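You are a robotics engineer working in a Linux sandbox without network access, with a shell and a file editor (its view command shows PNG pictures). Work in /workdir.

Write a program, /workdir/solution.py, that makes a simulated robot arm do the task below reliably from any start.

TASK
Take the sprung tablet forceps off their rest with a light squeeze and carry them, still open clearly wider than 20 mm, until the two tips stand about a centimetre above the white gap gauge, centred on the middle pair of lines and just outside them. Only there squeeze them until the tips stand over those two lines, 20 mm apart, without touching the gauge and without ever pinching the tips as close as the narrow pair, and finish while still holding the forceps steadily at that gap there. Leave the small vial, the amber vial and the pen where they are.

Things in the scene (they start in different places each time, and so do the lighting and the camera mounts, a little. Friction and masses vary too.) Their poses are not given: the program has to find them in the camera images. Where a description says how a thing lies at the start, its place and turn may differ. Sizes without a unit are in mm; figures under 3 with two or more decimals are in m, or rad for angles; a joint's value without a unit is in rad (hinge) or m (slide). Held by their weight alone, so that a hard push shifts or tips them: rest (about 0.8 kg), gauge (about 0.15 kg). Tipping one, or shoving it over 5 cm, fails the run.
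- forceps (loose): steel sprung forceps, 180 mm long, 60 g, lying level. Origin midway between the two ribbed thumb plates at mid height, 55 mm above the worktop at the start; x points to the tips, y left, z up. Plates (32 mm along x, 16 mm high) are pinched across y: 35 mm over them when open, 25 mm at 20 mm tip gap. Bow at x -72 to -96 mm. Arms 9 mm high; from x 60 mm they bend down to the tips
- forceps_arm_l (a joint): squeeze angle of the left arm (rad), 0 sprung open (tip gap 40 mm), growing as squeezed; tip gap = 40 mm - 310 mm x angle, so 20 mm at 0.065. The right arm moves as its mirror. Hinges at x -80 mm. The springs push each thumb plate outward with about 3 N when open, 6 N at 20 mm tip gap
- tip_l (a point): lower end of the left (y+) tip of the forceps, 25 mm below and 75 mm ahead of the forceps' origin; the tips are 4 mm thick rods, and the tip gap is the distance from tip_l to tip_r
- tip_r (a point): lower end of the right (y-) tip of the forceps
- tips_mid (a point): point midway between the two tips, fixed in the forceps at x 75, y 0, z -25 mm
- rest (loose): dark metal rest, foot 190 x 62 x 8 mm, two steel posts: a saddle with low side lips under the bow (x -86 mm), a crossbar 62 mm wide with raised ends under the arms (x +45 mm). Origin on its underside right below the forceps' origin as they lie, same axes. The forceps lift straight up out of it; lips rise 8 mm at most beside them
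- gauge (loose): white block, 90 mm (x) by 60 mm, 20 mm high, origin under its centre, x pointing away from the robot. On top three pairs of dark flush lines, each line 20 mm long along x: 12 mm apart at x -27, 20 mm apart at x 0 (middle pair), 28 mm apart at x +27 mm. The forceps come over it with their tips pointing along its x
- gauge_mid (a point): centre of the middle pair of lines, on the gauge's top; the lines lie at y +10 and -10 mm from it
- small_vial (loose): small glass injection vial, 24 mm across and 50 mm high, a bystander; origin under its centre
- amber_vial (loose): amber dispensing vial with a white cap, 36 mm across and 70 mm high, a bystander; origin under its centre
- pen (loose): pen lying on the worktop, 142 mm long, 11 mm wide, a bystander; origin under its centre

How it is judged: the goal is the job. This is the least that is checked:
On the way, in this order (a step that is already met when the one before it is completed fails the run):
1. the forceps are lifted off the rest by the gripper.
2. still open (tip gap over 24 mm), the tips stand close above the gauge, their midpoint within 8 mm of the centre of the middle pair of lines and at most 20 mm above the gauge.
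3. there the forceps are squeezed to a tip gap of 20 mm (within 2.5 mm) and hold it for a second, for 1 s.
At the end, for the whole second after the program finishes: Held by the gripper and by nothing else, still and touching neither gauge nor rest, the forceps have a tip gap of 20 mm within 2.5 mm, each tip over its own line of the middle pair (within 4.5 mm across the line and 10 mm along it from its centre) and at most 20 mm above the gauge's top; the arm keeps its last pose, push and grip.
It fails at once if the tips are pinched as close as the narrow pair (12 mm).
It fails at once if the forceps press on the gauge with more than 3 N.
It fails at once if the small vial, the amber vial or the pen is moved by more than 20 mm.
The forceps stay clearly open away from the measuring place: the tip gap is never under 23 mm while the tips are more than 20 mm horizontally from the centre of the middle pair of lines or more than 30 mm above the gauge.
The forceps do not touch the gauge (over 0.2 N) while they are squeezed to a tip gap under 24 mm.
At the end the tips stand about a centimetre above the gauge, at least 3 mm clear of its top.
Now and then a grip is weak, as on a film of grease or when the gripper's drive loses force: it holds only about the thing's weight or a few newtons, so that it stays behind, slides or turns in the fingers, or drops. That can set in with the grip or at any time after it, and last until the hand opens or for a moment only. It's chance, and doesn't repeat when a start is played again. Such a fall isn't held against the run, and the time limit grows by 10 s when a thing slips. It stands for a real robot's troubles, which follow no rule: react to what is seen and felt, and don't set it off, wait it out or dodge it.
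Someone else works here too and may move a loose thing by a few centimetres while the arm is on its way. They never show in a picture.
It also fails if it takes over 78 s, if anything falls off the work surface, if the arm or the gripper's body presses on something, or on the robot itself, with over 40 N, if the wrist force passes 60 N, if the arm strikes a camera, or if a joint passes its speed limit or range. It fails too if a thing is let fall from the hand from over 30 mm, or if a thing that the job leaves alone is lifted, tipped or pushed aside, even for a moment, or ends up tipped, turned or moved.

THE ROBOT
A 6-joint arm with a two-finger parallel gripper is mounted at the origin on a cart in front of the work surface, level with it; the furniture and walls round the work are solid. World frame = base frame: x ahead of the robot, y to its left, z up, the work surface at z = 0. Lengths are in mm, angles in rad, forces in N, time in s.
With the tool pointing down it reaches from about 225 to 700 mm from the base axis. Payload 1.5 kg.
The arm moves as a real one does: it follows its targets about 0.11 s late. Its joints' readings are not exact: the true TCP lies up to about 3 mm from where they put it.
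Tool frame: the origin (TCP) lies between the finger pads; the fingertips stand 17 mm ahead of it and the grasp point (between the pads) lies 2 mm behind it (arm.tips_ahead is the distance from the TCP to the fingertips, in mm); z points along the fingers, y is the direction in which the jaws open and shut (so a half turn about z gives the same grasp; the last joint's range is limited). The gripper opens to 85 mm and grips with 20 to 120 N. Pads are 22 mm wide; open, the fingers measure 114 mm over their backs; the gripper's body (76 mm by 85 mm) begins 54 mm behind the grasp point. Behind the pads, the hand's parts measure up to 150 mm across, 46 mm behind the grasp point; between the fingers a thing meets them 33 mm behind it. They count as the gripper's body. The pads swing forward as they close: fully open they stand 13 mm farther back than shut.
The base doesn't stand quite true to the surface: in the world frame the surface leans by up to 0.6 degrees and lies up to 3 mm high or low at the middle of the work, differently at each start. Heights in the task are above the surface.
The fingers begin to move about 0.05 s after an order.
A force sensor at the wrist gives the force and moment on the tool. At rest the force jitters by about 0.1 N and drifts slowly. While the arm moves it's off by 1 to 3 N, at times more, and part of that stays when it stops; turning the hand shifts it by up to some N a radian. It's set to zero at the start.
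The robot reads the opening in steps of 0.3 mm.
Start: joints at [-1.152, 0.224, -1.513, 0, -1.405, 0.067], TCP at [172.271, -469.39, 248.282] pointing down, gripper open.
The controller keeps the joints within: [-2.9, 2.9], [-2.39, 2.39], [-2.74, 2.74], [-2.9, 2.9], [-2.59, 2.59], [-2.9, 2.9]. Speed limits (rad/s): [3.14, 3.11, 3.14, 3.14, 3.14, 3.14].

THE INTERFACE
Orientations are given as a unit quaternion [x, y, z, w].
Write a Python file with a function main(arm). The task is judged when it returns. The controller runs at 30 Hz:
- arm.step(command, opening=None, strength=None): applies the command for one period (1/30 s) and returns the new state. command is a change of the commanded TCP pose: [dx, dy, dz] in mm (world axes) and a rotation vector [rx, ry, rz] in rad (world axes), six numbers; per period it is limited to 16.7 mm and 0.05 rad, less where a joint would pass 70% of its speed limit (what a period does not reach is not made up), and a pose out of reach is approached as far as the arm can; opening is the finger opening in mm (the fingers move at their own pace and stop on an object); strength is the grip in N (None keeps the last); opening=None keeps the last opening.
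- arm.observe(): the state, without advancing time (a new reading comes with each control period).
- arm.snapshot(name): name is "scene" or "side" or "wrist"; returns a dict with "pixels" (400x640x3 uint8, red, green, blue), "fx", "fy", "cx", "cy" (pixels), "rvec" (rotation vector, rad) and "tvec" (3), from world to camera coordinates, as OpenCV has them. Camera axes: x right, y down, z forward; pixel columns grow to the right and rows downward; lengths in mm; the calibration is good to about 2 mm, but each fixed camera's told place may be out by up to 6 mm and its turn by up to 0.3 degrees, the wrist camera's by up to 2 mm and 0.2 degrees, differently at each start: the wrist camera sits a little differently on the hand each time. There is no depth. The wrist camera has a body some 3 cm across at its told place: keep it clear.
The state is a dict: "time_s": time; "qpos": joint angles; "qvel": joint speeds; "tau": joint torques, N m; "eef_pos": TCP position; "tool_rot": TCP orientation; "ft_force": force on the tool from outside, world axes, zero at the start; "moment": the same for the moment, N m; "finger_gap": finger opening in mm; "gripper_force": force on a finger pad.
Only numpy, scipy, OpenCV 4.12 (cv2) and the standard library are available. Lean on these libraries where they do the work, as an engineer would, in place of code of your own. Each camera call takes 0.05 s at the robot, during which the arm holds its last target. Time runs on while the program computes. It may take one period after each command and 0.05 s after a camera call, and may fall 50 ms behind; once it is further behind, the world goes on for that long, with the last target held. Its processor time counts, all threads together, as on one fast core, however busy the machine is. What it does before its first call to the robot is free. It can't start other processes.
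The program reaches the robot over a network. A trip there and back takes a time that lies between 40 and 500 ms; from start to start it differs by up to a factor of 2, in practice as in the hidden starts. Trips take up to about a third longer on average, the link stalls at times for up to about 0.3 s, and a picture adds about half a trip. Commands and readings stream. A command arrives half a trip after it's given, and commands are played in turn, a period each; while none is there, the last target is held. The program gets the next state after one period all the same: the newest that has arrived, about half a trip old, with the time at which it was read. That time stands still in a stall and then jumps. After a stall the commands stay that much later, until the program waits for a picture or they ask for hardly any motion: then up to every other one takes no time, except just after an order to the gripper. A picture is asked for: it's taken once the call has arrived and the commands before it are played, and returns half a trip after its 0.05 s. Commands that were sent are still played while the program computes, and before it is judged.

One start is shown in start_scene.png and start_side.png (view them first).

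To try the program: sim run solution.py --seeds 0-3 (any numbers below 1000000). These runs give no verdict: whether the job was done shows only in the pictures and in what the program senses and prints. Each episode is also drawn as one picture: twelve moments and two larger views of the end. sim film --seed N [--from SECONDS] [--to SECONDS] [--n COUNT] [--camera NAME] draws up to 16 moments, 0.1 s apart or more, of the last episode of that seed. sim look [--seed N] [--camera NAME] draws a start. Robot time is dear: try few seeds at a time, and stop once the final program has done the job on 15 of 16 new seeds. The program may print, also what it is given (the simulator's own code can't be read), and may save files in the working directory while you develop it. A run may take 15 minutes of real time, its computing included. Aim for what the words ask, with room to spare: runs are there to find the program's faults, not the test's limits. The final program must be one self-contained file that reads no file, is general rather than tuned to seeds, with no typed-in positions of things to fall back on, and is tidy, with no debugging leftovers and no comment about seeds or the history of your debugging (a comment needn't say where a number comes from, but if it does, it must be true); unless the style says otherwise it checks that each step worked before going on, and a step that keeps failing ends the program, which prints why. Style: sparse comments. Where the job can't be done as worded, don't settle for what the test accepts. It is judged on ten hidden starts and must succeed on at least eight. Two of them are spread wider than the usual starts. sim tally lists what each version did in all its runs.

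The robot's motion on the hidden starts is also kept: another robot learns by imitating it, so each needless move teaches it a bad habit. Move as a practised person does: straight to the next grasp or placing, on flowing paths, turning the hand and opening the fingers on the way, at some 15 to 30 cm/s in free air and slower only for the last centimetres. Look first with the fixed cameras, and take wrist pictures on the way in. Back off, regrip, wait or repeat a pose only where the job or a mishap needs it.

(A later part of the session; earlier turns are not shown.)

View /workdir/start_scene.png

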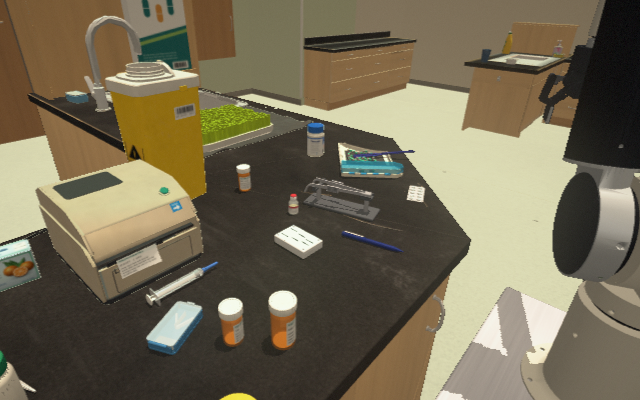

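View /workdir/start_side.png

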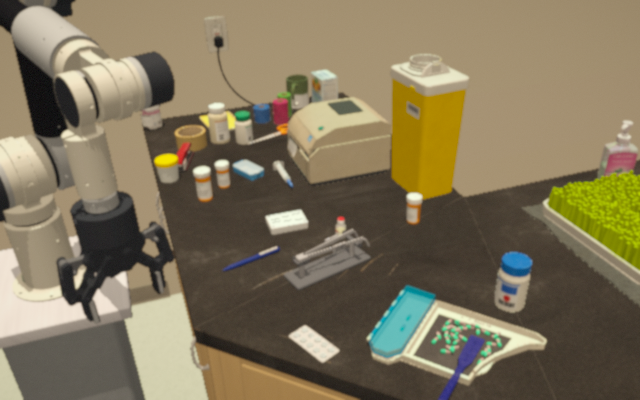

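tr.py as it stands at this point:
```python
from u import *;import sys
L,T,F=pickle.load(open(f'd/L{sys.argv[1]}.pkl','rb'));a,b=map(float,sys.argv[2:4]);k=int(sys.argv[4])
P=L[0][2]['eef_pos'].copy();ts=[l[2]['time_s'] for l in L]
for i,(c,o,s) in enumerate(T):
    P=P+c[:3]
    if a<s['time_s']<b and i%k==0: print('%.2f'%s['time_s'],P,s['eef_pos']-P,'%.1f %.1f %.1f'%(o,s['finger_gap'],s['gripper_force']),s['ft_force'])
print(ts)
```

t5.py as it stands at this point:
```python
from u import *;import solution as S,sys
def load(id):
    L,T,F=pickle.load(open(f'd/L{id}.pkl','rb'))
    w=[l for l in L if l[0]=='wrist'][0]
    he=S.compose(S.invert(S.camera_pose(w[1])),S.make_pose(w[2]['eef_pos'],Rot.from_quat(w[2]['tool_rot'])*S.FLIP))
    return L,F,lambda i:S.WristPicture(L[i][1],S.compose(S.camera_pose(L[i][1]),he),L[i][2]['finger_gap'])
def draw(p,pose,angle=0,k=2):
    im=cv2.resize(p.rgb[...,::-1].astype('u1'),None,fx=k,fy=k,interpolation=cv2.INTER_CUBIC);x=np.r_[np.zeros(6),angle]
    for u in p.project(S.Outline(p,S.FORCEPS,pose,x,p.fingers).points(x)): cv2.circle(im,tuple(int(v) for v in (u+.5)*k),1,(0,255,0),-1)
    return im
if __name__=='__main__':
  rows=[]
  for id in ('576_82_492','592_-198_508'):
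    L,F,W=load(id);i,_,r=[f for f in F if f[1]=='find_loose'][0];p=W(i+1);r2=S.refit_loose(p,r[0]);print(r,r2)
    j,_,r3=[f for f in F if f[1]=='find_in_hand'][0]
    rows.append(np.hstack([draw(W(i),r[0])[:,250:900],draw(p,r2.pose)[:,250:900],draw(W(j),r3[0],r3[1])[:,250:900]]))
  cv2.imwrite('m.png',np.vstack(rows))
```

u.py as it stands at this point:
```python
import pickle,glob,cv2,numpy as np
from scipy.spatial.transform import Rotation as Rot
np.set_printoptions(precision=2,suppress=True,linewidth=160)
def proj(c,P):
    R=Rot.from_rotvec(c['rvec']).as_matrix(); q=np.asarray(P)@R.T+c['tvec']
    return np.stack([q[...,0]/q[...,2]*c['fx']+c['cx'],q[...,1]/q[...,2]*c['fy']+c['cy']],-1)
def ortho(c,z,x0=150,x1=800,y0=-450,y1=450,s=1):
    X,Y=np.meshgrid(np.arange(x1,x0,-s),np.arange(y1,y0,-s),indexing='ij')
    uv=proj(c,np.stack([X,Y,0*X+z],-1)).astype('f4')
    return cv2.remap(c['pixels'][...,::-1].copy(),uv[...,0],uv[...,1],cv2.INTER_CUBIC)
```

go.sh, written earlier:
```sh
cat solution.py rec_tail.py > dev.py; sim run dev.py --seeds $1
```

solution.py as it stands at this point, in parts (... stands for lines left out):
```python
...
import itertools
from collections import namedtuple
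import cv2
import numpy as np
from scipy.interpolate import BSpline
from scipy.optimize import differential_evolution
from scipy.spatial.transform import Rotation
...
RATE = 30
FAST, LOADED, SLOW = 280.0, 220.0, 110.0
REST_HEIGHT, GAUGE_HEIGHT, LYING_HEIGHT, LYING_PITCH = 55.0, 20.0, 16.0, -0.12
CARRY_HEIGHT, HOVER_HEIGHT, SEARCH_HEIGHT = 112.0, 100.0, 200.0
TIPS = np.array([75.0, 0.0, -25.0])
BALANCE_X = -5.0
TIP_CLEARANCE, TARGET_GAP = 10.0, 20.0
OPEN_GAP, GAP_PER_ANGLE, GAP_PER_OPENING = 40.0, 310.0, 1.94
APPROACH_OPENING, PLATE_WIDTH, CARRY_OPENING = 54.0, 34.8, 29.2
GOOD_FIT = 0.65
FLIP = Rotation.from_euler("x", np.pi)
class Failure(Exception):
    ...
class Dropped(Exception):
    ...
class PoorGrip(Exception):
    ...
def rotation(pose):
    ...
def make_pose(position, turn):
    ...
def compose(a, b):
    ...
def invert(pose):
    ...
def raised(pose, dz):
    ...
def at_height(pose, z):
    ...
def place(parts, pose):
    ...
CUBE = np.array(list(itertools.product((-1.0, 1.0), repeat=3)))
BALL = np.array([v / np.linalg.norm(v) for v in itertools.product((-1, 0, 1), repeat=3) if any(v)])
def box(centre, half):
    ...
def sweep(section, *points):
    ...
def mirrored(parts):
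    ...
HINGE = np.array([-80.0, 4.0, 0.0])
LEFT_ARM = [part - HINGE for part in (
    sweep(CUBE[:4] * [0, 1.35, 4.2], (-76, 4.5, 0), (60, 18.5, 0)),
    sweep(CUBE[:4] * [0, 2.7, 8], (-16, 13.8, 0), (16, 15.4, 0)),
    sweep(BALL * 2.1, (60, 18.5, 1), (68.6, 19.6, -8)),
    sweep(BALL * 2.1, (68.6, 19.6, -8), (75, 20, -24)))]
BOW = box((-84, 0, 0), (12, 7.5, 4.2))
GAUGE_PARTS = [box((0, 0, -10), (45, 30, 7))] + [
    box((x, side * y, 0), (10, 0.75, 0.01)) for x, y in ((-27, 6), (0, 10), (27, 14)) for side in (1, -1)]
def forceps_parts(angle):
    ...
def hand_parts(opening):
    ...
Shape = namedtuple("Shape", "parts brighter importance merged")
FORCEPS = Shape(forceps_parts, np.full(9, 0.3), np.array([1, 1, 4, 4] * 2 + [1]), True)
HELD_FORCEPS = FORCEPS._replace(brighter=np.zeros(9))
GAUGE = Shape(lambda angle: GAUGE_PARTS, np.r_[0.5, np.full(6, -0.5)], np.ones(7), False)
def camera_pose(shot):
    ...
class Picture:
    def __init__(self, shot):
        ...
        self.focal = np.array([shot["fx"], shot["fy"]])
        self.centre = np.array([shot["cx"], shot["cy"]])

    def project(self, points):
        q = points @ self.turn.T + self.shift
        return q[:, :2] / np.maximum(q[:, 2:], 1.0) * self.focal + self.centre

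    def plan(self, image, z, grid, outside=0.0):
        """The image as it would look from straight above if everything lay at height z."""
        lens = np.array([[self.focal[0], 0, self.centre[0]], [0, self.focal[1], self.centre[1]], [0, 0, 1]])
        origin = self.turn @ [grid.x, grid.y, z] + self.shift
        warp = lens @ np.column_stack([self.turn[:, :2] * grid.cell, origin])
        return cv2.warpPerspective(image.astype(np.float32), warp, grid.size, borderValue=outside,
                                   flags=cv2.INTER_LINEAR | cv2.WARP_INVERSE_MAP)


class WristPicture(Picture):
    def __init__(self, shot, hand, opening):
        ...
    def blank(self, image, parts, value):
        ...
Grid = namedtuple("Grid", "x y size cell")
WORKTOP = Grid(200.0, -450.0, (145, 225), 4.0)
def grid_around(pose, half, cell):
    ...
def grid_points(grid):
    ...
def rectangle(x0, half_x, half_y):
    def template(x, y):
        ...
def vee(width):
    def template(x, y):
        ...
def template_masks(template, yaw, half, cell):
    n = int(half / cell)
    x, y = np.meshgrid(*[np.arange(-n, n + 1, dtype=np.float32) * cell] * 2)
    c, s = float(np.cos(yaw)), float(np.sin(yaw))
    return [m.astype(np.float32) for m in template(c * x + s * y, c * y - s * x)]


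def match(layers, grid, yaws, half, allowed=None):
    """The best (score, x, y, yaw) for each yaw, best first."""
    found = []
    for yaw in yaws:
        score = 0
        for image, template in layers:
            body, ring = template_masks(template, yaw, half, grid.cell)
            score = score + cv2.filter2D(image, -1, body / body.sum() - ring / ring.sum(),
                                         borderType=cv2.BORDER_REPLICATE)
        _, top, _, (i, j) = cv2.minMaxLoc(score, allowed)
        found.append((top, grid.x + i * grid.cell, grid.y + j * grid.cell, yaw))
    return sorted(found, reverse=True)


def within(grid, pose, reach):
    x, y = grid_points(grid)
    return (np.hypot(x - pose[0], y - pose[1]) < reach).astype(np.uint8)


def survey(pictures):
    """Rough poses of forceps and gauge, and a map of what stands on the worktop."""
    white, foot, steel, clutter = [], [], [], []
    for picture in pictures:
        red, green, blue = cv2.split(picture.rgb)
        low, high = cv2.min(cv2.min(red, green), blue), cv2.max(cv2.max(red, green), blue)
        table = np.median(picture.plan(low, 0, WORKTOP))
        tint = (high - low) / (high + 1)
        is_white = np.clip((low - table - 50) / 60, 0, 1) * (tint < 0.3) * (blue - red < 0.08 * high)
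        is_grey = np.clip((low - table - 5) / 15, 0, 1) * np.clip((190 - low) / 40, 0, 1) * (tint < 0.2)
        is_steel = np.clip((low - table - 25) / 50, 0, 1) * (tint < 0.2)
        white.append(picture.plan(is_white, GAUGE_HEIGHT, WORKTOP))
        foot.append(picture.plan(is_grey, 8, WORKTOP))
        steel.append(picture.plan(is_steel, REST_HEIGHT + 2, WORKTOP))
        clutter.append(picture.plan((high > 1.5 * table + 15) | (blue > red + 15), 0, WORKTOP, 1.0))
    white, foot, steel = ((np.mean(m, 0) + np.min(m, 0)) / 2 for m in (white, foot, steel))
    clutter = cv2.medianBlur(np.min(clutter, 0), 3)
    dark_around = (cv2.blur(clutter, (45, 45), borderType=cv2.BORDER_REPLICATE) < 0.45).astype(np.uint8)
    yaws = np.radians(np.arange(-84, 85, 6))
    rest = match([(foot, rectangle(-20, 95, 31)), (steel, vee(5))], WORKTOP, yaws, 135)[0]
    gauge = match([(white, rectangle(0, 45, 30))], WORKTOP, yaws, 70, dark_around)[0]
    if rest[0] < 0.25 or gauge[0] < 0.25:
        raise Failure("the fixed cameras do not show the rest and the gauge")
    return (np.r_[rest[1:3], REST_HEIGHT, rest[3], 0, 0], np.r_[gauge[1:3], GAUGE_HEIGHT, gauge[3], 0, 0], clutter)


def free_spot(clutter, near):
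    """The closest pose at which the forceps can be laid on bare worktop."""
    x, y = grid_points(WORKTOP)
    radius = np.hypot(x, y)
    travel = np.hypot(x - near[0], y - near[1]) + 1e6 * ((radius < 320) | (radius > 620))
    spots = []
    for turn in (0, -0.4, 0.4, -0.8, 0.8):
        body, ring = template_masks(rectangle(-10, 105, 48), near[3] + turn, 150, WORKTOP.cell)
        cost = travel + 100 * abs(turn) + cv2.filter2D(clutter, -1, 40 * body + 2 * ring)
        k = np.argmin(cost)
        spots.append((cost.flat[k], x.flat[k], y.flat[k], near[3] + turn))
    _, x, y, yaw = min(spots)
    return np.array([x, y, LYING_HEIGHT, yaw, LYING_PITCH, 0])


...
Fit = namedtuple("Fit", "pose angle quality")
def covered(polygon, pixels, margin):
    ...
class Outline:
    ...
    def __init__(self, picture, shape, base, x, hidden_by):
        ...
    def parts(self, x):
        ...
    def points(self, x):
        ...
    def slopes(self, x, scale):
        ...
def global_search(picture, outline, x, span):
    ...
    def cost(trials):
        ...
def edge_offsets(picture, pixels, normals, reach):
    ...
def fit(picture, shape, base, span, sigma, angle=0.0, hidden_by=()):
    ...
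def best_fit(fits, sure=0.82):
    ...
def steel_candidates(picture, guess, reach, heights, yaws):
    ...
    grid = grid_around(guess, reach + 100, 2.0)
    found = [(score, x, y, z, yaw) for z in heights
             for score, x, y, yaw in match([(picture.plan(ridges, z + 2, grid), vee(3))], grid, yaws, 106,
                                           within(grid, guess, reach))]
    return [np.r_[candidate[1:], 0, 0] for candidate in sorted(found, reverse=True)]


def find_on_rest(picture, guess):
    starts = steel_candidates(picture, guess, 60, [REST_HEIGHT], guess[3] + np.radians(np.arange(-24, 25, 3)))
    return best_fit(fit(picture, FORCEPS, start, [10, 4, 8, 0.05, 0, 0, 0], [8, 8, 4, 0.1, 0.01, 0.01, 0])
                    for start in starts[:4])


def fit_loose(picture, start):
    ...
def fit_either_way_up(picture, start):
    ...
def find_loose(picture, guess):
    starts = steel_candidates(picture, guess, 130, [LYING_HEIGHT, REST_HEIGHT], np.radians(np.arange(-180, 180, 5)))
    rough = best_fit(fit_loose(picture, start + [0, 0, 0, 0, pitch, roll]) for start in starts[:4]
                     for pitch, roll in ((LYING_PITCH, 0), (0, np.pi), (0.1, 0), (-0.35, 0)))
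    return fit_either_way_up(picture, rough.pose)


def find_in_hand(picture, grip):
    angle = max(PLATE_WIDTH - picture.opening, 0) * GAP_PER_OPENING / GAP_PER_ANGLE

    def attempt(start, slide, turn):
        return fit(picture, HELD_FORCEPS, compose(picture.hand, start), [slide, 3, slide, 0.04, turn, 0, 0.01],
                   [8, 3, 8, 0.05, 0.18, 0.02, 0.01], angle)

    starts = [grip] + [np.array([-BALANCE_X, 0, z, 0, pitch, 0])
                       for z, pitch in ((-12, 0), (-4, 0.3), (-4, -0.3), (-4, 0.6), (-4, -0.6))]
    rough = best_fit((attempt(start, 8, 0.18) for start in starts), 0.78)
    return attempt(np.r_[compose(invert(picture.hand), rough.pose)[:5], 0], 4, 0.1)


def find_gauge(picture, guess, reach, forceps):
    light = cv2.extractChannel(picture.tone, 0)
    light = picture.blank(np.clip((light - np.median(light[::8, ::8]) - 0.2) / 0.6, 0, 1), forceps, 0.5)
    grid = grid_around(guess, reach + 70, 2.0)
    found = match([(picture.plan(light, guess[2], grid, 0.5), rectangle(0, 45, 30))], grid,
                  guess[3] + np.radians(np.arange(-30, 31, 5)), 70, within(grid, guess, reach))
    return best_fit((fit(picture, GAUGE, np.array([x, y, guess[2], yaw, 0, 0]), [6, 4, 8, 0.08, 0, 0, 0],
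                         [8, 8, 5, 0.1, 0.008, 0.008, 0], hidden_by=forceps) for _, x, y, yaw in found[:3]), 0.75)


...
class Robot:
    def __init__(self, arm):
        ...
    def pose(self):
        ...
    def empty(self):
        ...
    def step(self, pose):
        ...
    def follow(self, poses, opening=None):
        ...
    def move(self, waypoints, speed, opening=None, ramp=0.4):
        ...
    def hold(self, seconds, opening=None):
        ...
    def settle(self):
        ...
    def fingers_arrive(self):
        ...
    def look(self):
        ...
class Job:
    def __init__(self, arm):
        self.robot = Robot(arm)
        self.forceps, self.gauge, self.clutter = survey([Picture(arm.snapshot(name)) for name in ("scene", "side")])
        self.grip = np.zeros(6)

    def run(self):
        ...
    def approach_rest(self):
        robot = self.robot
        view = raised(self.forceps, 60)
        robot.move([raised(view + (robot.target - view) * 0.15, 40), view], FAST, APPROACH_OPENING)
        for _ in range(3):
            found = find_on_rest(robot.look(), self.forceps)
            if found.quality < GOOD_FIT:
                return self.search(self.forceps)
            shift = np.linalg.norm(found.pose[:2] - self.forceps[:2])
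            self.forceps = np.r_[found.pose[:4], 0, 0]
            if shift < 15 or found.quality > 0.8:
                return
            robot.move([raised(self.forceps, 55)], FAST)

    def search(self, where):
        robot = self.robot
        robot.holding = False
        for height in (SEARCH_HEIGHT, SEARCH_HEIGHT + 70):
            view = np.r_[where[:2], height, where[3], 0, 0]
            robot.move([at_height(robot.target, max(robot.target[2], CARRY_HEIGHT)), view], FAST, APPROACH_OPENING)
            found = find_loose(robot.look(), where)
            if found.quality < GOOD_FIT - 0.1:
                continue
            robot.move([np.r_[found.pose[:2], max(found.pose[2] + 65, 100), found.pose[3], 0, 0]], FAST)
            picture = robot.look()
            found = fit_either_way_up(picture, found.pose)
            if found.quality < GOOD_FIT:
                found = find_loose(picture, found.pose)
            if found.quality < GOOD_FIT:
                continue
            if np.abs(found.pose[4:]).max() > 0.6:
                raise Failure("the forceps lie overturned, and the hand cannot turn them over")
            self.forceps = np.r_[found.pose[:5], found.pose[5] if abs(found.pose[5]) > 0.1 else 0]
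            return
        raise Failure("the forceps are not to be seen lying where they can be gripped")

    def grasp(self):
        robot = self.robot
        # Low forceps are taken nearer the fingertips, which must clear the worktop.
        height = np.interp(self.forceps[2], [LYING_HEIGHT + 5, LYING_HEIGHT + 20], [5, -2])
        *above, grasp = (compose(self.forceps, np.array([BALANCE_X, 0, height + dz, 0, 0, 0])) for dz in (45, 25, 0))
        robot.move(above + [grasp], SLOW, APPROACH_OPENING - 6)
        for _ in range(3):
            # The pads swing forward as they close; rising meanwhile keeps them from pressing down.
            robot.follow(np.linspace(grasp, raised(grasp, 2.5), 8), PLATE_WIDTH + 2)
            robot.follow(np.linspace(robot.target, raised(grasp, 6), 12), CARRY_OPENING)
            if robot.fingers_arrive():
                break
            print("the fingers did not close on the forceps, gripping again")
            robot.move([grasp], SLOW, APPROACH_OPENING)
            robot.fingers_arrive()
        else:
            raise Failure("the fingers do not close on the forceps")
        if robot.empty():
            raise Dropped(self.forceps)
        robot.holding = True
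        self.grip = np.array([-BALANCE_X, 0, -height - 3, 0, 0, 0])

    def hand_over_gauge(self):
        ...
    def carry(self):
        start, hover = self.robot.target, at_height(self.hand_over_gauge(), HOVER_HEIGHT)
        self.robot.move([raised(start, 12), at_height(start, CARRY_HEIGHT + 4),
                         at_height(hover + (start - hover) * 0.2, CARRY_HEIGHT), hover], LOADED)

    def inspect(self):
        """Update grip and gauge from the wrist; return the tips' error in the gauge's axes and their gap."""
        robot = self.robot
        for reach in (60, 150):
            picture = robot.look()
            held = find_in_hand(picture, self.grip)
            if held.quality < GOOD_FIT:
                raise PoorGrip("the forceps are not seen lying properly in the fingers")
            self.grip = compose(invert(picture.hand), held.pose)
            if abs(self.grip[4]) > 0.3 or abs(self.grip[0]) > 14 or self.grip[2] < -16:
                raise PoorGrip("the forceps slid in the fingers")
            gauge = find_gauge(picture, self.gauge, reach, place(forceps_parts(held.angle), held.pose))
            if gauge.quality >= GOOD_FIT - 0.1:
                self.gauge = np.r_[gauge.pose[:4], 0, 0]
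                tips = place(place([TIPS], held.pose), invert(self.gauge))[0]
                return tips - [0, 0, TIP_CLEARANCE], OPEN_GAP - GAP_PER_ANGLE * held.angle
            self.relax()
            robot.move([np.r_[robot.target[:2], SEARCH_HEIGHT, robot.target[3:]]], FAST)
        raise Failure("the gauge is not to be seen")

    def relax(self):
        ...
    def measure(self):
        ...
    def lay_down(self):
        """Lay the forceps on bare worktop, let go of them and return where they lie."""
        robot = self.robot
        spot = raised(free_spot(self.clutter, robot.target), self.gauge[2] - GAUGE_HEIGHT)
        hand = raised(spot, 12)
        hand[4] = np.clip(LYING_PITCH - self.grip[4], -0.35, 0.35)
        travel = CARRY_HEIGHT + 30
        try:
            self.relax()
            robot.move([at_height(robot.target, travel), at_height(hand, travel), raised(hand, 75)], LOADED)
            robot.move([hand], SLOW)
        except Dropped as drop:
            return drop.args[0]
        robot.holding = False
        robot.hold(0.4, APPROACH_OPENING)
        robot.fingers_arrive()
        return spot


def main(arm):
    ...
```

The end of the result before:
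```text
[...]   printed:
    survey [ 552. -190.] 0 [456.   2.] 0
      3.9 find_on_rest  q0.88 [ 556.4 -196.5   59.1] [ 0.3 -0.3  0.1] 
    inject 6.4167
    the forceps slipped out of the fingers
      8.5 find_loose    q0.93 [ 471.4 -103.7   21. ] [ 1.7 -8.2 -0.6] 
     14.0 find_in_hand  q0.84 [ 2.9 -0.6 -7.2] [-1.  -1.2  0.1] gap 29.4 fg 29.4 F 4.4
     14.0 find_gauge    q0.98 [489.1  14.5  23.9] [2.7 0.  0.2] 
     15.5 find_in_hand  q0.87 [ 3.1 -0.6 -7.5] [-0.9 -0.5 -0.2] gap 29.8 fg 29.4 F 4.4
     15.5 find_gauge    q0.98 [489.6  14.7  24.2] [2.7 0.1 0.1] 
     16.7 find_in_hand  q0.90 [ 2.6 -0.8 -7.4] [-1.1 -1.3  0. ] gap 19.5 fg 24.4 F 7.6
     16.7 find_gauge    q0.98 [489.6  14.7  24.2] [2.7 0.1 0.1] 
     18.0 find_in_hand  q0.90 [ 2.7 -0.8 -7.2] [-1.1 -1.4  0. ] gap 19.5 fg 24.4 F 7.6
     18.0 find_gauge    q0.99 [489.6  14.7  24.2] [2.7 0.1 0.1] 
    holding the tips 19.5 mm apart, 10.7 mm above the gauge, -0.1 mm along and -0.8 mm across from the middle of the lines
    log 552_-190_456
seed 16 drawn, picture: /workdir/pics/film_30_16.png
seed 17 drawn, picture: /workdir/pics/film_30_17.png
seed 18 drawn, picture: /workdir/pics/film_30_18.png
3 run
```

```bash
cd /workdir; python3 tr.py 468_-226_636 10 12 3; python3 -c "
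from t5 import *
L,F,W=load('608_-26_508');a=np.hstack([L[1][1]['pixels'],L[2][1]['pixels']])[...,::-1]
for i in (1,2):
  for P in ([508,318,20],):
    u=proj(L[i][1],np.array(P,float)).astype(int);print(L[i][1]['pixels'][u[1],u[0]])
L,F,W=load('468_-226_636');i,_,r=[f for f in F if f[1]=='find_loose'][0];q=S.fit_either_way_up(W(i+1),r[0]);print(q)
b=np.hstack([draw(W(i+1),q.pose)[:,300:940],draw(W(i+2),[f for f in F if f[1]=='find_in_hand'][0][2][0],.034)[:,300:940]])
cv2.imwrite('m.png',np.vstack([a,b]))"
```

View /workdir/m.png

```text
10.02 [ 516.08 -120.39   83.58] [ 5.26  0.51 14.19] 51.9 52.9 0.0 [1.11 0.92 1.15]
10.12 [ 513.85 -120.82   75.45] [ 5.08 -0.09 15.72] 51.4 52.4 0.0 [0.82 0.54 0.1 ]
10.22 [ 512.15 -121.15   66.53] [ 4.06 -0.03 17.68] 50.9 51.8 0.0 [ 0.78  0.7  -0.65]
10.32 [ 512.54 -121.09   56.07] [ 1.06 -0.5  20.56] 50.4 51.2 0.0 [1.02 0.45 0.24]
10.43 [ 513.91 -120.85   45.29] [-2.59 -1.13 22.34] 49.9 50.7 0.0 [ 0.02  0.97 -0.14]
10.52 [ 515.2  -120.62   35.09] [-4.54 -1.6  25.36] 49.4 50.4 0.0 [0.17 0.85 0.  ]
10.61 [ 516.08 -120.46   28.12] [-3.01 -1.84 25.48] 48.9 49.8 0.0 [0.79 0.51 0.91]
10.71 [ 516.38 -120.41   25.71] [-1.47 -1.81 16.93] 48.3 49.3 0.0 [1.48 0.53 0.19]
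10.82 [ 516.41 -120.4    25.52] [-0.81 -1.69  5.88] 46.6 48.7 0.0 [0.36 0.82 0.32]
10.92 [ 516.41 -120.4    26.59] [-0.41 -1.74  1.09] 42.4 48.4 14.2 [-4.21  0.29 28.53]
11.01 [ 516.41 -120.4    27.67] [-0.19 -1.8   0.04] 38.2 47.0 16.2 [-4.97 -0.25 33.27]
11.12 [ 516.41 -120.4    28.34] [ 0.5  -1.99 -0.53] 35.5 42.6 15.9 [-1.2  -2.81 31.5 ]
11.22 [ 516.41 -120.4    29.3 ] [ 0.08 -1.74 -2.22] 33.6 38.4 0.0 [ 0.44  1.79 -0.77]
11.32 [ 516.41 -120.4    30.25] [ 0.13 -1.78 -3.11] 31.7 35.6 0.0 [ 0.91  1.04 -0.01]
11.43 [ 516.41 -120.4    31.2 ] [ 0.05 -1.76 -4.02] 29.8 33.6 3.3 [1.79 1.05 2.56]
11.53 [ 516.41 -120.4    31.52] [-0.89 -1.52 -4.11] 29.2 31.6 3.9 [1.63 0.71 1.62]
11.62 [ 516.41 -120.4    31.52] [-1.66 -1.22 -3.12] 29.2 30.0 4.2 [ 0.64  0.84 -0.87]
11.72 [ 516.41 -120.4    31.89] [-1.4  -0.7  -1.97] 29.2 29.4 4.4 [ 0.73  0.65 -0.47]
11.82 [ 516.41 -120.4    36.73] [-1.15 -0.22 -6.04] 29.2 29.4 4.4 [ 0.99  0.6  -0.56]
11.92 [ 516.41 -120.4    50.69] [ -1.12  -0.02 -19.69] 29.2 29.4 4.4 [ 0.95  0.73 -0.68]
[0.1917, 0.4417, 0.6833, 3.3583, 7.9583, 9.5083, 13.05, 14.4833, 15.75, 16.9167, 18.15]
[209 226 228]
[191 199 195]
Fit(pose=array([ 521.9 , -119.43,   21.37,    0.18,   -0.13,   -0.01]), angle=np.float64(0.0), quality=0.936585500801145)
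```

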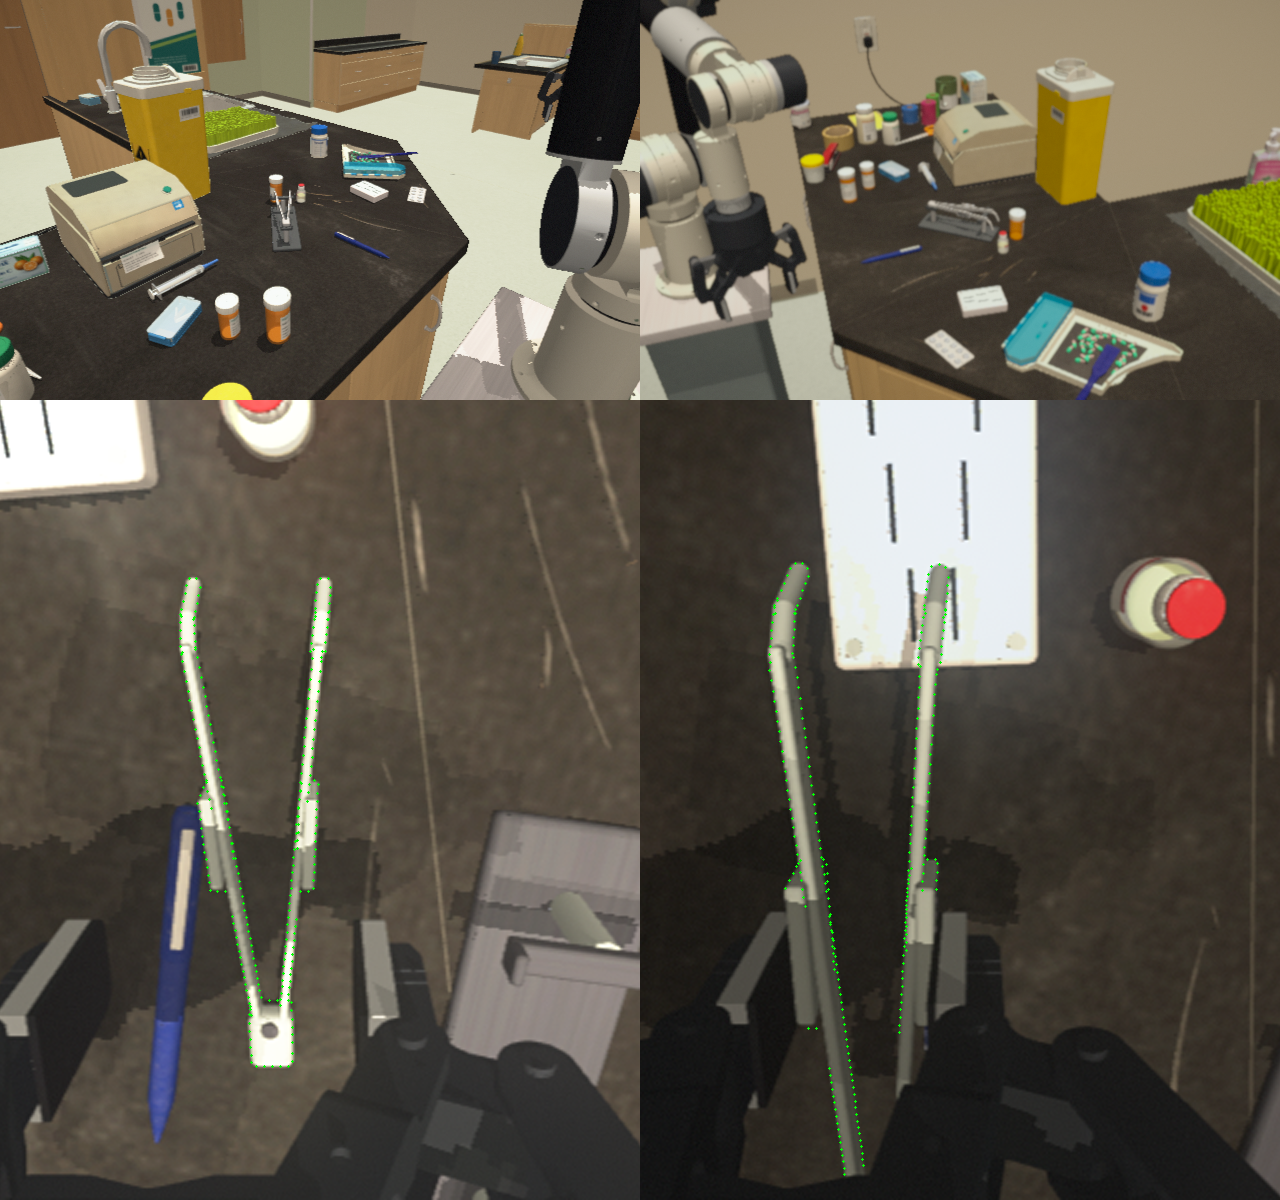

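```bash
cd /workdir; cat > t8.py <<'E'
from u import *;import solution as S
for f in sorted(glob.glob('d/L*')):
    L=pickle.load(open(f,'rb'))[0];P=[S.Picture(l[1]) for l in L if l[0]!='wrist'];white=[];lines=[];bl=[]
    for p in P:
        r,g,b=cv2.split(p.rgb);low=p.rgb.min(2);high=p.rgb.max(2);table=np.median(p.plan(low,0,S.WORKTOP));tint=(high-low)/(high+1)
        shut=cv2.morphologyEx(low,cv2.MORPH_CLOSE,np.ones((5,5)))
        w=np.clip((shut-table-50)/60,0,1)*(tint<.3)
        white.append(p.plan(w,20,S.WORKTOP));lines.append(p.plan(cv2.blur(np.clip((shut-low)/(shut+1)*8,0,1)*w,(2,2)),20,S.WORKTOP));bl.append(p.plan((b-r>.25*high),20,S.WORKTOP))
    w=(np.mean(white,0)+np.min(white,0))/2;o=[];ok=np.ones(w.shape,'u1');X,Y=S.grid_points(S.WORKTOP);ok[X<280]=0
    for k in range(3):
        m=S.match([(w,S.rectangle(0,45,30))],S.WORKTOP,np.radians(np.arange(-84,85,6)),70,ok)[0];ok[np.hypot(X-m[1],Y-m[2])<70]=0
        d=np.hypot(X-m[1],Y-m[2]);o.append('%.2f (%4d %4d %3d) ln %.2f %.2f bl %.2f |'%(*m[:3],np.degrees(m[3]),lines[0][d<22].mean(),lines[1][d<22].mean(),np.mean(bl,0)[d<55].mean()))
    print(f[3:-4].ljust(13),*o)
E
python3 t8.py
```

```text
456_-118_468  0.66 ( 512  314 -72) ln 0.07 0.01 bl 0.09 | 0.66 ( 468  126  -6) ln 0.18 0.11 bl 0.00 | 0.30 ( 460 -450  84) ln 0.01 0.11 bl 0.00 |
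456_-126_540  0.62 ( 540  110   0) ln 0.21 0.09 bl 0.00 | 0.56 ( 504  318 -66) ln 0.09 0.01 bl 0.09 | 0.30 ( 584  270  66) ln 0.02 0.00 bl 0.01 |
456_-210_584  0.64 ( 584   94 -12) ln 0.19 0.11 bl 0.00 | 0.56 ( 512  302 -66) ln 0.10 0.00 bl 0.09 | 0.29 ( 460 -450 -78) ln 0.02 0.17 bl 0.00 |
468_-226_636  0.71 ( 636  -26  18) ln 0.17 0.16 bl 0.00 | 0.71 ( 508  322 -72) ln 0.07 0.00 bl 0.11 | 0.28 ( 456 -406 -78) ln 0.10 0.16 bl 0.00 |
476_-194_600  0.79 ( 600   26 -18) ln 0.22 0.11 bl 0.00 | 0.72 ( 504  318 -66) ln 0.09 0.00 bl 0.12 | 0.36 ( 452 -398 -72) ln 0.23 0.10 bl 0.00 |
536_-142_596  0.76 ( 512  322 -66) ln 0.09 0.00 bl 0.14 | 0.73 ( 600  -18 -18) ln 0.19 0.15 bl 0.00 | 0.34 ( 444 -362 -72) ln 0.46 0.03 bl 0.00 |
552_-190_456  0.74 ( 456    2   0) ln 0.19 0.18 bl 0.02 | 0.63 ( 512  322 -66) ln 0.06 0.00 bl 0.17 | 0.33 ( 444 -350 -72) ln 0.41 0.02 bl 0.00 |
552_78_500    0.67 ( 500 -182  12) ln 0.23 0.21 bl 0.00 | 0.64 ( 516  322 -72) ln 0.07 0.01 bl 0.15 | 0.35 ( 444 -358 -66) ln 0.35 0.03 bl 0.00 |
556_66_584    0.71 ( 520  322 -72) ln 0.08 0.00 bl 0.16 | 0.63 ( 584 -138   0) ln 0.22 0.13 bl 0.00 | 0.41 ( 452 -366 -72) ln 0.29 0.05 bl 0.00 |
560_-10_600   0.75 ( 508  318 -66) ln 0.07 0.00 bl 0.13 | 0.74 ( 600 -150 -12) ln 0.24 0.18 bl 0.00 | 0.36 ( 448 -370 -72) ln 0.39 0.05 bl 0.00 |
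568_-194_500  0.75 ( 500  -22  12) ln 0.16 0.17 bl 0.00 | 0.73 ( 508  322 -72) ln 0.06 0.00 bl 0.15 | 0.29 ( 588  270  59) ln 0.15 0.00 bl 0.01 |
572_-258_520  0.76 ( 520   46 -18) ln 0.14 0.11 bl 0.00 | 0.70 ( 512  322 -72) ln 0.05 0.00 bl 0.15 | 0.31 ( 456 -450  84) ln 0.02 0.11 bl 0.00 |
576_82_492    0.74 ( 492 -290   0) ln 0.26 0.19 bl 0.00 | 0.61 ( 512  314 -66) ln 0.05 0.01 bl 0.08 | 0.30 ( 592  266  66) ln 0.07 0.00 bl 0.01 |
592_-198_508  0.81 ( 508  -58  18) ln 0.20 0.17 bl 0.01 | 0.75 ( 504  322 -72) ln 0.09 0.00 bl 0.11 | 0.31 ( 448 -402 -84) ln 0.18 0.11 bl 0.00 |
604_-30_572   0.63 ( 572 -250   6) ln 0.28 0.20 bl 0.00 | 0.61 ( 512  318 -66) ln 0.05 0.01 bl 0.11 | 0.36 ( 452 -450 -84) ln 0.04 0.11 bl 0.00 |
604_82_492    0.75 ( 492 -146   6) ln 0.21 0.19 bl 0.01 | 0.70 ( 512  318 -72) ln 0.10 0.00 bl 0.16 | 0.32 ( 440 -358 -72) ln 0.37 0.02 bl 0.00 |
608_-26_508   0.74 ( 508  318 -66) ln 0.08 0.01 bl 0.11 | 0.53 ( 552 -298  -6) ln 0.15 0.20 bl 0.00 | 0.29 ( 456 -450 -72) ln 0.02 0.10 bl 0.00 |
612_-30_480   0.68 ( 504  322 -66) ln 0.12 0.01 bl 0.11 | 0.65 ( 480 -294 -12) ln 0.30 0.18 bl 0.00 | 0.27 ( 456 -402 -84) ln 0.05 0.12 bl 0.00 |
632_102_604   0.65 ( 512  330 -72) ln 0.10 0.00 bl 0.14 | 0.60 ( 604 -230 -18) ln 0.22 0.15 bl 0.00 | 0.33 ( 724 -426 -48) ln 0.38 0.13 bl 0.12 |
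```

```bash
cd /workdir; python3 - <<'E'
s=open('solution.py').read()
def rep(a,b):
    global s
    assert s.count(a)==1,a
    s=s.replace(a,b)
a=s.index("def survey(");b=s.index("def free_spot")
s=s[:a]+'''def colour_maps(picture):
    """Plan views of white, dark lines on white, blue, grey, steel and anything that is not worktop."""
    red, green, blue = cv2.split(picture.rgb)
    low, high = cv2.min(cv2.min(red, green), blue), cv2.max(cv2.max(red, green), blue)
    table = np.median(picture.plan(low, 0, WORKTOP))
    tint = (high - low) / (high + 1)
    unlined = cv2.morphologyEx(low, cv2.MORPH_CLOSE, np.ones((5, 5)))
    white = np.clip((unlined - table - 50) / 60, 0, 1) * (tint < 0.3)
    lines = cv2.blur(np.clip(8 * (unlined - low) / (unlined + 1), 0, 1) * white, (2, 2))
    grey = np.clip((low - table - 5) / 15, 0, 1) * np.clip((190 - low) / 40, 0, 1) * (tint < 0.2)
    steel = np.clip((low - table - 25) / 50, 0, 1) * (tint < 0.2)
    maps = [(white, GAUGE_HEIGHT), (lines, GAUGE_HEIGHT), (picture.blue(), GAUGE_HEIGHT), (grey, 8),
            (steel, REST_HEIGHT + 2)]
    clutter = picture.plan((high > 1.5 * table + 15) | picture.blue(), 0, WORKTOP, 1.0)
    return [picture.plan(image, z, WORKTOP) for image, z in maps] + [clutter]


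def survey(pictures):
    """Rough poses of forceps and gauge, and a map of what stands on the worktop."""
    maps = np.array([colour_maps(picture) for picture in pictures])
    white, lines, blue, foot, steel, _ = (maps.mean(0) + maps.min(0)) / 2
    yaws = np.radians(np.arange(-84, 85, 6))
    radius = np.hypot(*grid_points(WORKTOP))
    bias = -1.0 * ((radius < 280) | (radius > 800))
    rest = match([(foot, rectangle(-20, 95, 31)), (steel, vee(5))], WORKTOP, yaws, 135, bias)[0]
    bias += 1.5 * cv2.blur(lines, (9, 9)) - 4 * cv2.blur(blue, (25, 25))
    gauge = match([(white, rectangle(0, 45, 30))], WORKTOP, yaws, 70, bias)[0]
    if rest[0] < 0.25 or gauge[0] < 0.25:
        raise Failure("the fixed cameras do not show the rest and the gauge")
    return (np.r_[rest[1:3], REST_HEIGHT, rest[3], 0, 0], np.r_[gauge[1:3], GAUGE_HEIGHT, gauge[3], 0, 0],
            cv2.medianBlur(maps[:, -1].min(0), 3))


'''+s[b:]
rep("half, allowed=None):","half, bias):")
rep("        score = 0\n","        score = bias\n")
rep("cv2.minMaxLoc(score, allowed)","cv2.minMaxLoc(score)")
rep("    return (np.hypot(x - pose[0], y - pose[1]) < reach).astype(np.uint8)","    return -10.0 * (np.hypot(x - pose[0], y - pose[1]) > reach)")
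rep('''def within(grid, pose, reach):
''','''def within(grid, pose, reach):
    """A bias that rules out matches beyond the reach."""
''')
rep('''    def plan(self''','''    def blue(self):
        red, _, blue = cv2.split(self.rgb)
        return blue - red > 0.25 * blue + 5

    def plan(self''')
rep('''def find_in_hand(''','''def pen_under_fingers(picture, forceps):
    grid = grid_around(forceps, 50, 2.0)
    body, _ = template_masks(rectangle(BALANCE_X, 16, 38), forceps[3], 50, grid.cell)
    return (picture.plan(picture.blue(), 6, grid) * body).sum() > 4


def find_in_hand(''')
rep('''            return
        raise Failure("the forceps are not''','''            # Low forceps are taken nearer the fingertips, which must clear the worktop and the pen.
            floor = 11 if pen_under_fingers(picture, self.forceps) else 5
            self.grasp_height = max(self.level + LYING_HEIGHT + floor - self.forceps[2], -2.0)
            self.grasp_height = min(self.grasp_height, floor)
            return
        raise Failure("the forceps are not''')
rep('''            self.grasp_height = max(self.level + LYING_HEIGHT + floor - self.forceps[2], -2.0)
            self.grasp_height = min(self.grasp_height, floor)
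''','''            self.grasp_height = np.interp(self.forceps[2] - self.level - LYING_HEIGHT, [5, 20], [floor, -2])
''')
rep('''        # Low forceps are taken nearer the fingertips, which must clear the worktop.
        height = np.interp(self.forceps[2], [LYING_HEIGHT + 5, LYING_HEIGHT + 20], [5, -2])
''','''        height = self.grasp_height
''')
rep('''        self.grip = np.zeros(6)
''','''        self.level = 0.0
        self.grasp_height = -2.0
        self.grip = np.zeros(6)
''')
rep('''            self.forceps = np.r_[found.pose[:4], 0, 0]
''','''            self.forceps = np.r_[found.pose[:4], 0, 0]
            self.level = self.forceps[2] - REST_HEIGHT
''')
rep('''        start, hover = self.robot.target, at_height(self.hand_over_gauge(), HOVER_HEIGHT)
        self.robot.move([raised(start, 12), at_height(start, CARRY_HEIGHT + 4),
                         at_height(hover + (start - hover) * 0.2, CARRY_HEIGHT), hover], LOADED)
''','''        start, hover = self.robot.target, at_height(self.hand_over_gauge(), self.level + HOVER_HEIGHT)
        top = self.level + CARRY_HEIGHT
        self.robot.move([at_height(start, top - 32), at_height(start, top + 4),
                         at_height(hover + (start - hover) * 0.2, top), hover], LOADED)
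''')
rep("self.grip[2] < -16","self.grip[2] < -19")
rep("raised(free_spot(self.clutter, robot.target), self.gauge[2] - GAUGE_HEIGHT)","raised(free_spot(self.clutter, robot.target), self.level)")
rep('''    return best_fit((fit(picture, GAUGE, np.array([x, y, guess[2], yaw, 0, 0]), [6, 4, 8, 0.08, 0, 0, 0],
                         [8, 8, 5, 0.1, 0.008, 0.008, 0], hidden_by=forceps) for _, x, y, yaw in found[:3]), 0.75)''',
'''    return best_fit((fit(picture, GAUGE, np.array([x, y, guess[2], yaw, 0, 0]), [10, 5, 8, 0.08, 0, 0, 0],
                         [8, 8, 5, 0.1, 0.008, 0.008, 0], hidden_by=forceps) for _, x, y, yaw in found[:4]), 0.9)''')
open('solution.py','w').write(s)
E
cat > t9.py <<'E'
from t5 import *
import time,sys
m0=S.match
def m(layers,grid,yaws,half,bias):
    r=m0(layers,grid,yaws,half,bias)
    if grid is S.WORKTOP:
        X,Y=S.grid_points(grid);r2=m0(layers,grid,yaws,half,bias-10*(np.hypot(X-r[0][1],Y-r[0][2])<80));print('%.2f/%.2f (%d %d)'%(r[0][0],*r2[0][:3]),end=' ')
    return r
S.match=m;rng=np.random.default_rng(0)
for f in sorted(glob.glob('d/L*')):
    id=f[3:-4];L,F,W=load(id);print(id.ljust(13),end=' ');a,g,_=S.survey([S.Picture(l[1]) for l in L if l[0]!='wrist'])
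    R=[x for x in F if x[1]=='find_on_rest'][0][2][0];print('rest err',(a-R)[:2].round(),round(np.degrees(a[3]-R[3])),end=' ')
    G=[x for x in F if x[1]=='find_gauge' and x[2][2]>.9]
    if G: print('gauge err',(g-G[0][2][0])[:2].round(),round(np.degrees(g[3]-G[0][2][0][3])),end=' ')
    H=[x for x in F if x[1]=='find_in_hand']
    if G:
        i,_,r=H[0];q=S.find_gauge(W(i),g,60,S.place(S.forceps_parts(r[1]),r[0]));print('%.2f'%q.quality,(q.pose-G[-1][2][0])[:3].round(1),end='')
    for i,n,r in F:
        if n=='find_loose': print(' pen',S.pen_under_fingers(W(min(i+1,len(L)-1)),r[0]),end='')
    print()
E
OPENBLAS_NUM_THREADS=1 python3 t9.py
```

```text
456_-118_468  0.70/0.40 (532 -90) 0.80/0.50 (512 314) rest err [-5. 12.] 9 gauge err [ 1. -1.] -2 0.99 [-0.1  0.1 -0.2]
456_-126_540  0.70/0.35 (520 -78) 0.76/0.43 (220 -218) rest err [1. 1.] 4 gauge err [-7.  0.] -8 0.98 [-0.1  0.1 -0.5]
456_-210_584  0.57/0.33 (536 -218) 0.81/0.44 (512 306) rest err [-1.  8.] 1 gauge err [ 13. -20.] 2 0.97 [0.  0.3 0. ]
468_-226_636  0.98/0.32 (548 -210) 0.87/0.51 (512 322) rest err [1. 2.] 4 gauge err [-20.   7.] 4 0.99 [-0.2 -0.2 -0.1] pen True
476_-194_600  0.95/0.35 (556 -194) 0.98/0.56 (444 -370) rest err [-6. -3.] 2 gauge err [-7.  2.] -2 0.99 [-0.1 -0.   0. ] pen False
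536_-142_596  1.01/0.35 (464 -66) 0.96/0.56 (448 -378) rest err [-3. -3.] -4 gauge err [14. 29.] 2 0.98 [-0.3  0.  -0.1] pen False
552_-190_456  0.99/0.32 (632 -194) 0.92/0.55 (444 -370) rest err [-4.  6.] 0 gauge err [-33.  -9.] -3 0.98 [-0.5 -0.1 -0.3] pen True
552_78_500    0.93/0.38 (628 50) 0.90/0.53 (444 -358) rest err [-2. -0.] 1 gauge err [-4.  4.] -1 0.98 [-0.4  0.2 -0.3] pen False
556_66_584    1.07/0.36 (636 62) 0.82/0.58 (456 -370) rest err [ 8. -1.] -1 gauge err [ 5. -0.] 7 0.98 [-0.1  0.2 -0.2]
560_-10_600   1.12/0.34 (640 -30) 1.04/0.57 (448 -370) rest err [ 1. -4.] -1 gauge err [-2. -4.] 1 0.97 [-0.1  0.3 -0.6]
568_-194_500  1.03/0.29 (648 -198) 0.98/0.42 (436 -346) rest err [-7.  3.] -2 gauge err [-9.  3.] -1 0.98 [-0.2 -0.1  0.1]
572_-258_520  1.11/0.32 (492 -266) 0.92/0.45 (452 -406) rest err [-2.  0.] 0 gauge err [-1.  6.] 1 0.99 [-0.1 -0.   0.1]
576_82_492    0.91/0.37 (656 74) 1.01/0.49 (512 310) rest err [ 3. -9.] -2 gauge err [-1. -8.] 6 0.99 [-0.  -0.3  0.2] pen False
592_-198_508  1.12/0.35 (664 -154) 1.03/0.56 (504 322) rest err [-10.   0.] -1 gauge err [10. 14.] 3 0.98 [-0.1  0.2 -0. ] pen False pen False
604_-30_572   0.80/0.28 (676 -66) 0.88/0.47 (220 -222) rest err [-1. -1.] -1  pen False
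604_82_492    1.00/0.36 (684 62) 1.01/0.49 (444 -374) rest err [-1. -5.] 3 gauge err [-4. -0.] -3 0.98 [-0.3  0.2  0.1]
608_-26_508   1.04/0.35 (668 -82) 0.71/0.48 (508 318) rest err [-6. -5.] -1  pen False
612_-30_480   1.18/0.33 (544 14) 0.97/0.45 (504 322) rest err [-3.  1.] 0 gauge err [4. 3.] 3 0.98 [-0.6 -0.5  0.4] pen False
632_102_604   1.00/0.33 (712 86) 0.79/0.44 (696 294) rest err [-0.  8.] -2 gauge err [-13.  18.] 0 0.99 [-0.5 -0.3  0.2]
```

```bash
cd /workdir; cat > sum.py <<'E'
import sys,re
txt=sys.stdin.read()
for b in re.split(r'(?m)^(?=seed \d+: )',txt):
    if not b.startswith('seed'):print(b);continue
    l=b.splitlines();n=sum('find_in_hand' in x for x in l)
    if n==4 and 'holding the' in b and 'slip' not in b and 'grip' not in b:
        q=lambda k:min(float(x) for x in re.findall(k+r' +q([\d.]+)',b))
        print(l[0],l[1].split('limit):')[1],'\n    q',q('rest'),q('hand'),q('gauge'),[x for x in l if 'holding' in x][0])
    else: print('\n'.join(x for x in l if 'drawn' not in x))
E
sh go.sh 15 | python3 sum.py; sh go.sh 20-29 | python3 sum.py
```

```text

seed 15: ran (13.15 s, 1.0 s of it while the program computed)  {'wrist_N': 2.2, 'joint_speed': 0.23} 
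    q 0.82 0.8 0.98     holding the tips 19.4 mm apart, 11.2 mm above the gauge, -0.7 mm along and -0.2 mm across from the middle of the lines

seed 20: ran (13.41 s, 1.01 s of it while the program computed)  {'wrist_N': 2.58, 'joint_speed': 0.23}; upsets: ['gauge was moved 26 mm at 6.8 s'] 
    q 0.87 0.84 0.96     holding the tips 19.5 mm apart, 10.2 mm above the gauge, -0.7 mm along and 0.1 mm across from the middle of the lines
seed 21: ran (12.27 s, 1.02 s of it while the program computed)  {'wrist_N': 1.88, 'joint_speed': 0.19} 
    q 0.92 0.83 0.98     holding the tips 19.7 mm apart, 11.5 mm above the gauge, -0.4 mm along and -0.4 mm across from the middle of the lines
seed 22: ran (13.73 s, 0.97 s of it while the program computed)  {'wrist_N': 1.97, 'joint_speed': 0.14} 
    q 0.91 0.89 0.99     holding the tips 19.5 mm apart, 11.0 mm above the gauge, -0.3 mm along and -0.6 mm across from the middle of the lines
seed 23: ran (12.72 s, 1.01 s of it while the program computed)  {'wrist_N': 1.67, 'joint_speed': 0.25}; upsets: ['gauge was moved 27 mm at 2.2 s'] 
    q 0.88 0.88 0.98     holding the tips 19.6 mm apart, 11.3 mm above the gauge, -0.3 mm along and -0.6 mm across from the middle of the lines
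seed 24: ran (13.43 s, 1.05 s of it while the program computed)  {'wrist_N': 1.67, 'joint_speed': 0.24}; upsets: ['gauge was moved 35 mm at 4.8 s'] 
    q 0.84 0.85 0.98     holding the tips 19.9 mm apart, 11.0 mm above the gauge, -0.9 mm along and -0.2 mm across from the middle of the lines
seed 25: ran (14.77 s, 1.02 s of it while the program computed)  {'wrist_N': 1.9, 'joint_speed': 0.19} 
    q 0.95 0.9 0.98     holding the tips 19.6 mm apart, 10.0 mm above the gauge, -0.4 mm along and 0.3 mm across from the middle of the lines
seed 26: ran (12.3 s, 1.01 s of it while the program computed)  {'wrist_N': 1.73, 'joint_speed': 0.18} 
    q 0.88 0.89 0.97     holding the tips 19.5 mm apart, 12.2 mm above the gauge, -0.5 mm along and -0.9 mm across from the middle of the lines
seed 27: ran (12.93 s, 1.09 s of it while the program computed)  {'wrist_N': 1.74, 'joint_speed': 0.16}; upsets: ['gauge was moved 32 mm at 2.9 s'] 
    q 0.83 0.83 0.98     holding the tips 19.4 mm apart, 10.3 mm above the gauge, -0.5 mm along and -0.8 mm across from the middle of the lines
seed 28: ran (25.99 s, 2.45 s of it while the program computed)
  peaks (forces smoothed over 0.04 s; joint_speed as a share of its limit): {'wrist_N': 1.73, 'joint_speed': 0.25}
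  printed:
    survey [500.  98.] 0 [ 524. -146.] 18
      3.9 find_on_rest  q0.92 [503.9  93.5  58.1] [ 1.7 -0.8 -0.1] 
      7.8 find_in_hand  q0.87 [4.  0.5 0.4] [-0.  -1.5  0.3] gap 29.4 fg 29.4 F 4.3
      7.8 find_gauge    q0.99 [ 531.1 -148.7   23. ] [17.7 -0.1  0. ] 
      9.2 find_in_hand  q0.81 [4.1 0.5 0.2] [-0.  -1.4  0.1] gap 29.7 fg 29.4 F 4.3
      9.2 find_gauge    q0.98 [ 531.1 -148.6   23. ] [17.8 -0.1  0.1] 
     10.3 find_in_hand  q0.84 [ 4.4  1.9 -7. ] [ 0.1  0.2 -0.8] gap 21.8 fg 24.4 F 7.5
     10.3 find_gauge    q0.99 [ 531.1 -148.6   23. ] [17.8 -0.2  0.1] 
     11.8 find_in_hand  q0.80 [4.  0.4 0.8] [-0.1 -1.8  0.2] gap 29.3 fg 29.1 F 4.4
     11.8 find_gauge    q1.00 [ 531.  -148.7   23. ] [17.8 -0.1  0.1] 
    taking a new grip: the forceps keep sliding in the fingers
     16.0 find_loose    q0.96 [ 388.7 -196.2   19.2] [17.8 -8.5 -1.4] 
     20.9 find_in_hand  q0.89 [ 4.1  0.4 -6.5] [-0.3 -1.2  0.4] gap 29.3 fg 29.4 F 4.3
     20.9 find_gauge    q0.99 [ 531.2 -148.6   23.1] [17.8 -0.1  0.1] 
     22.1 find_in_hand  q0.85 [ 4.1  0.5 -6.9] [-0.2 -0.9  0.2] gap 29.6 fg 29.4 F 4.3
     22.1 find_gauge    q0.99 [ 531.1 -148.6   23. ] [17.8 -0.1  0.1] 
     23.3 find_in_hand  q0.83 [ 3.2  0.8 -8.8] [-0.6 -2.7  0.6] gap 20.0 fg 24.4 F 7.5
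     23.3 find_gauge    q0.98 [ 531.1 -148.6   23. ] [17.8 -0.1  0.1] 
     24.4 find_in_hand  q0.84 [ 3.3  0.8 -8.5] [-0.6 -2.8  0.6] gap 20.0 fg 24.4 F 7.5
     24.4 find_gauge    q0.98 [ 531.1 -148.6   23. ] [17.8 -0.1  0.1] 
    holding the tips 20.0 mm apart, 10.6 mm above the gauge, -0.2 mm along and -0.1 mm across from the middle of the lines
    log 500_98_524
seed 29: ran (13.74 s, 1.04 s of it while the program computed)  {'wrist_N': 1.66, 'joint_speed': 0.22} 
    q 0.9 0.87 0.98     holding the tips 19.4 mm apart, 11.6 mm above the gauge, -0.6 mm along and -0.9 mm across from the middle of the lines
```

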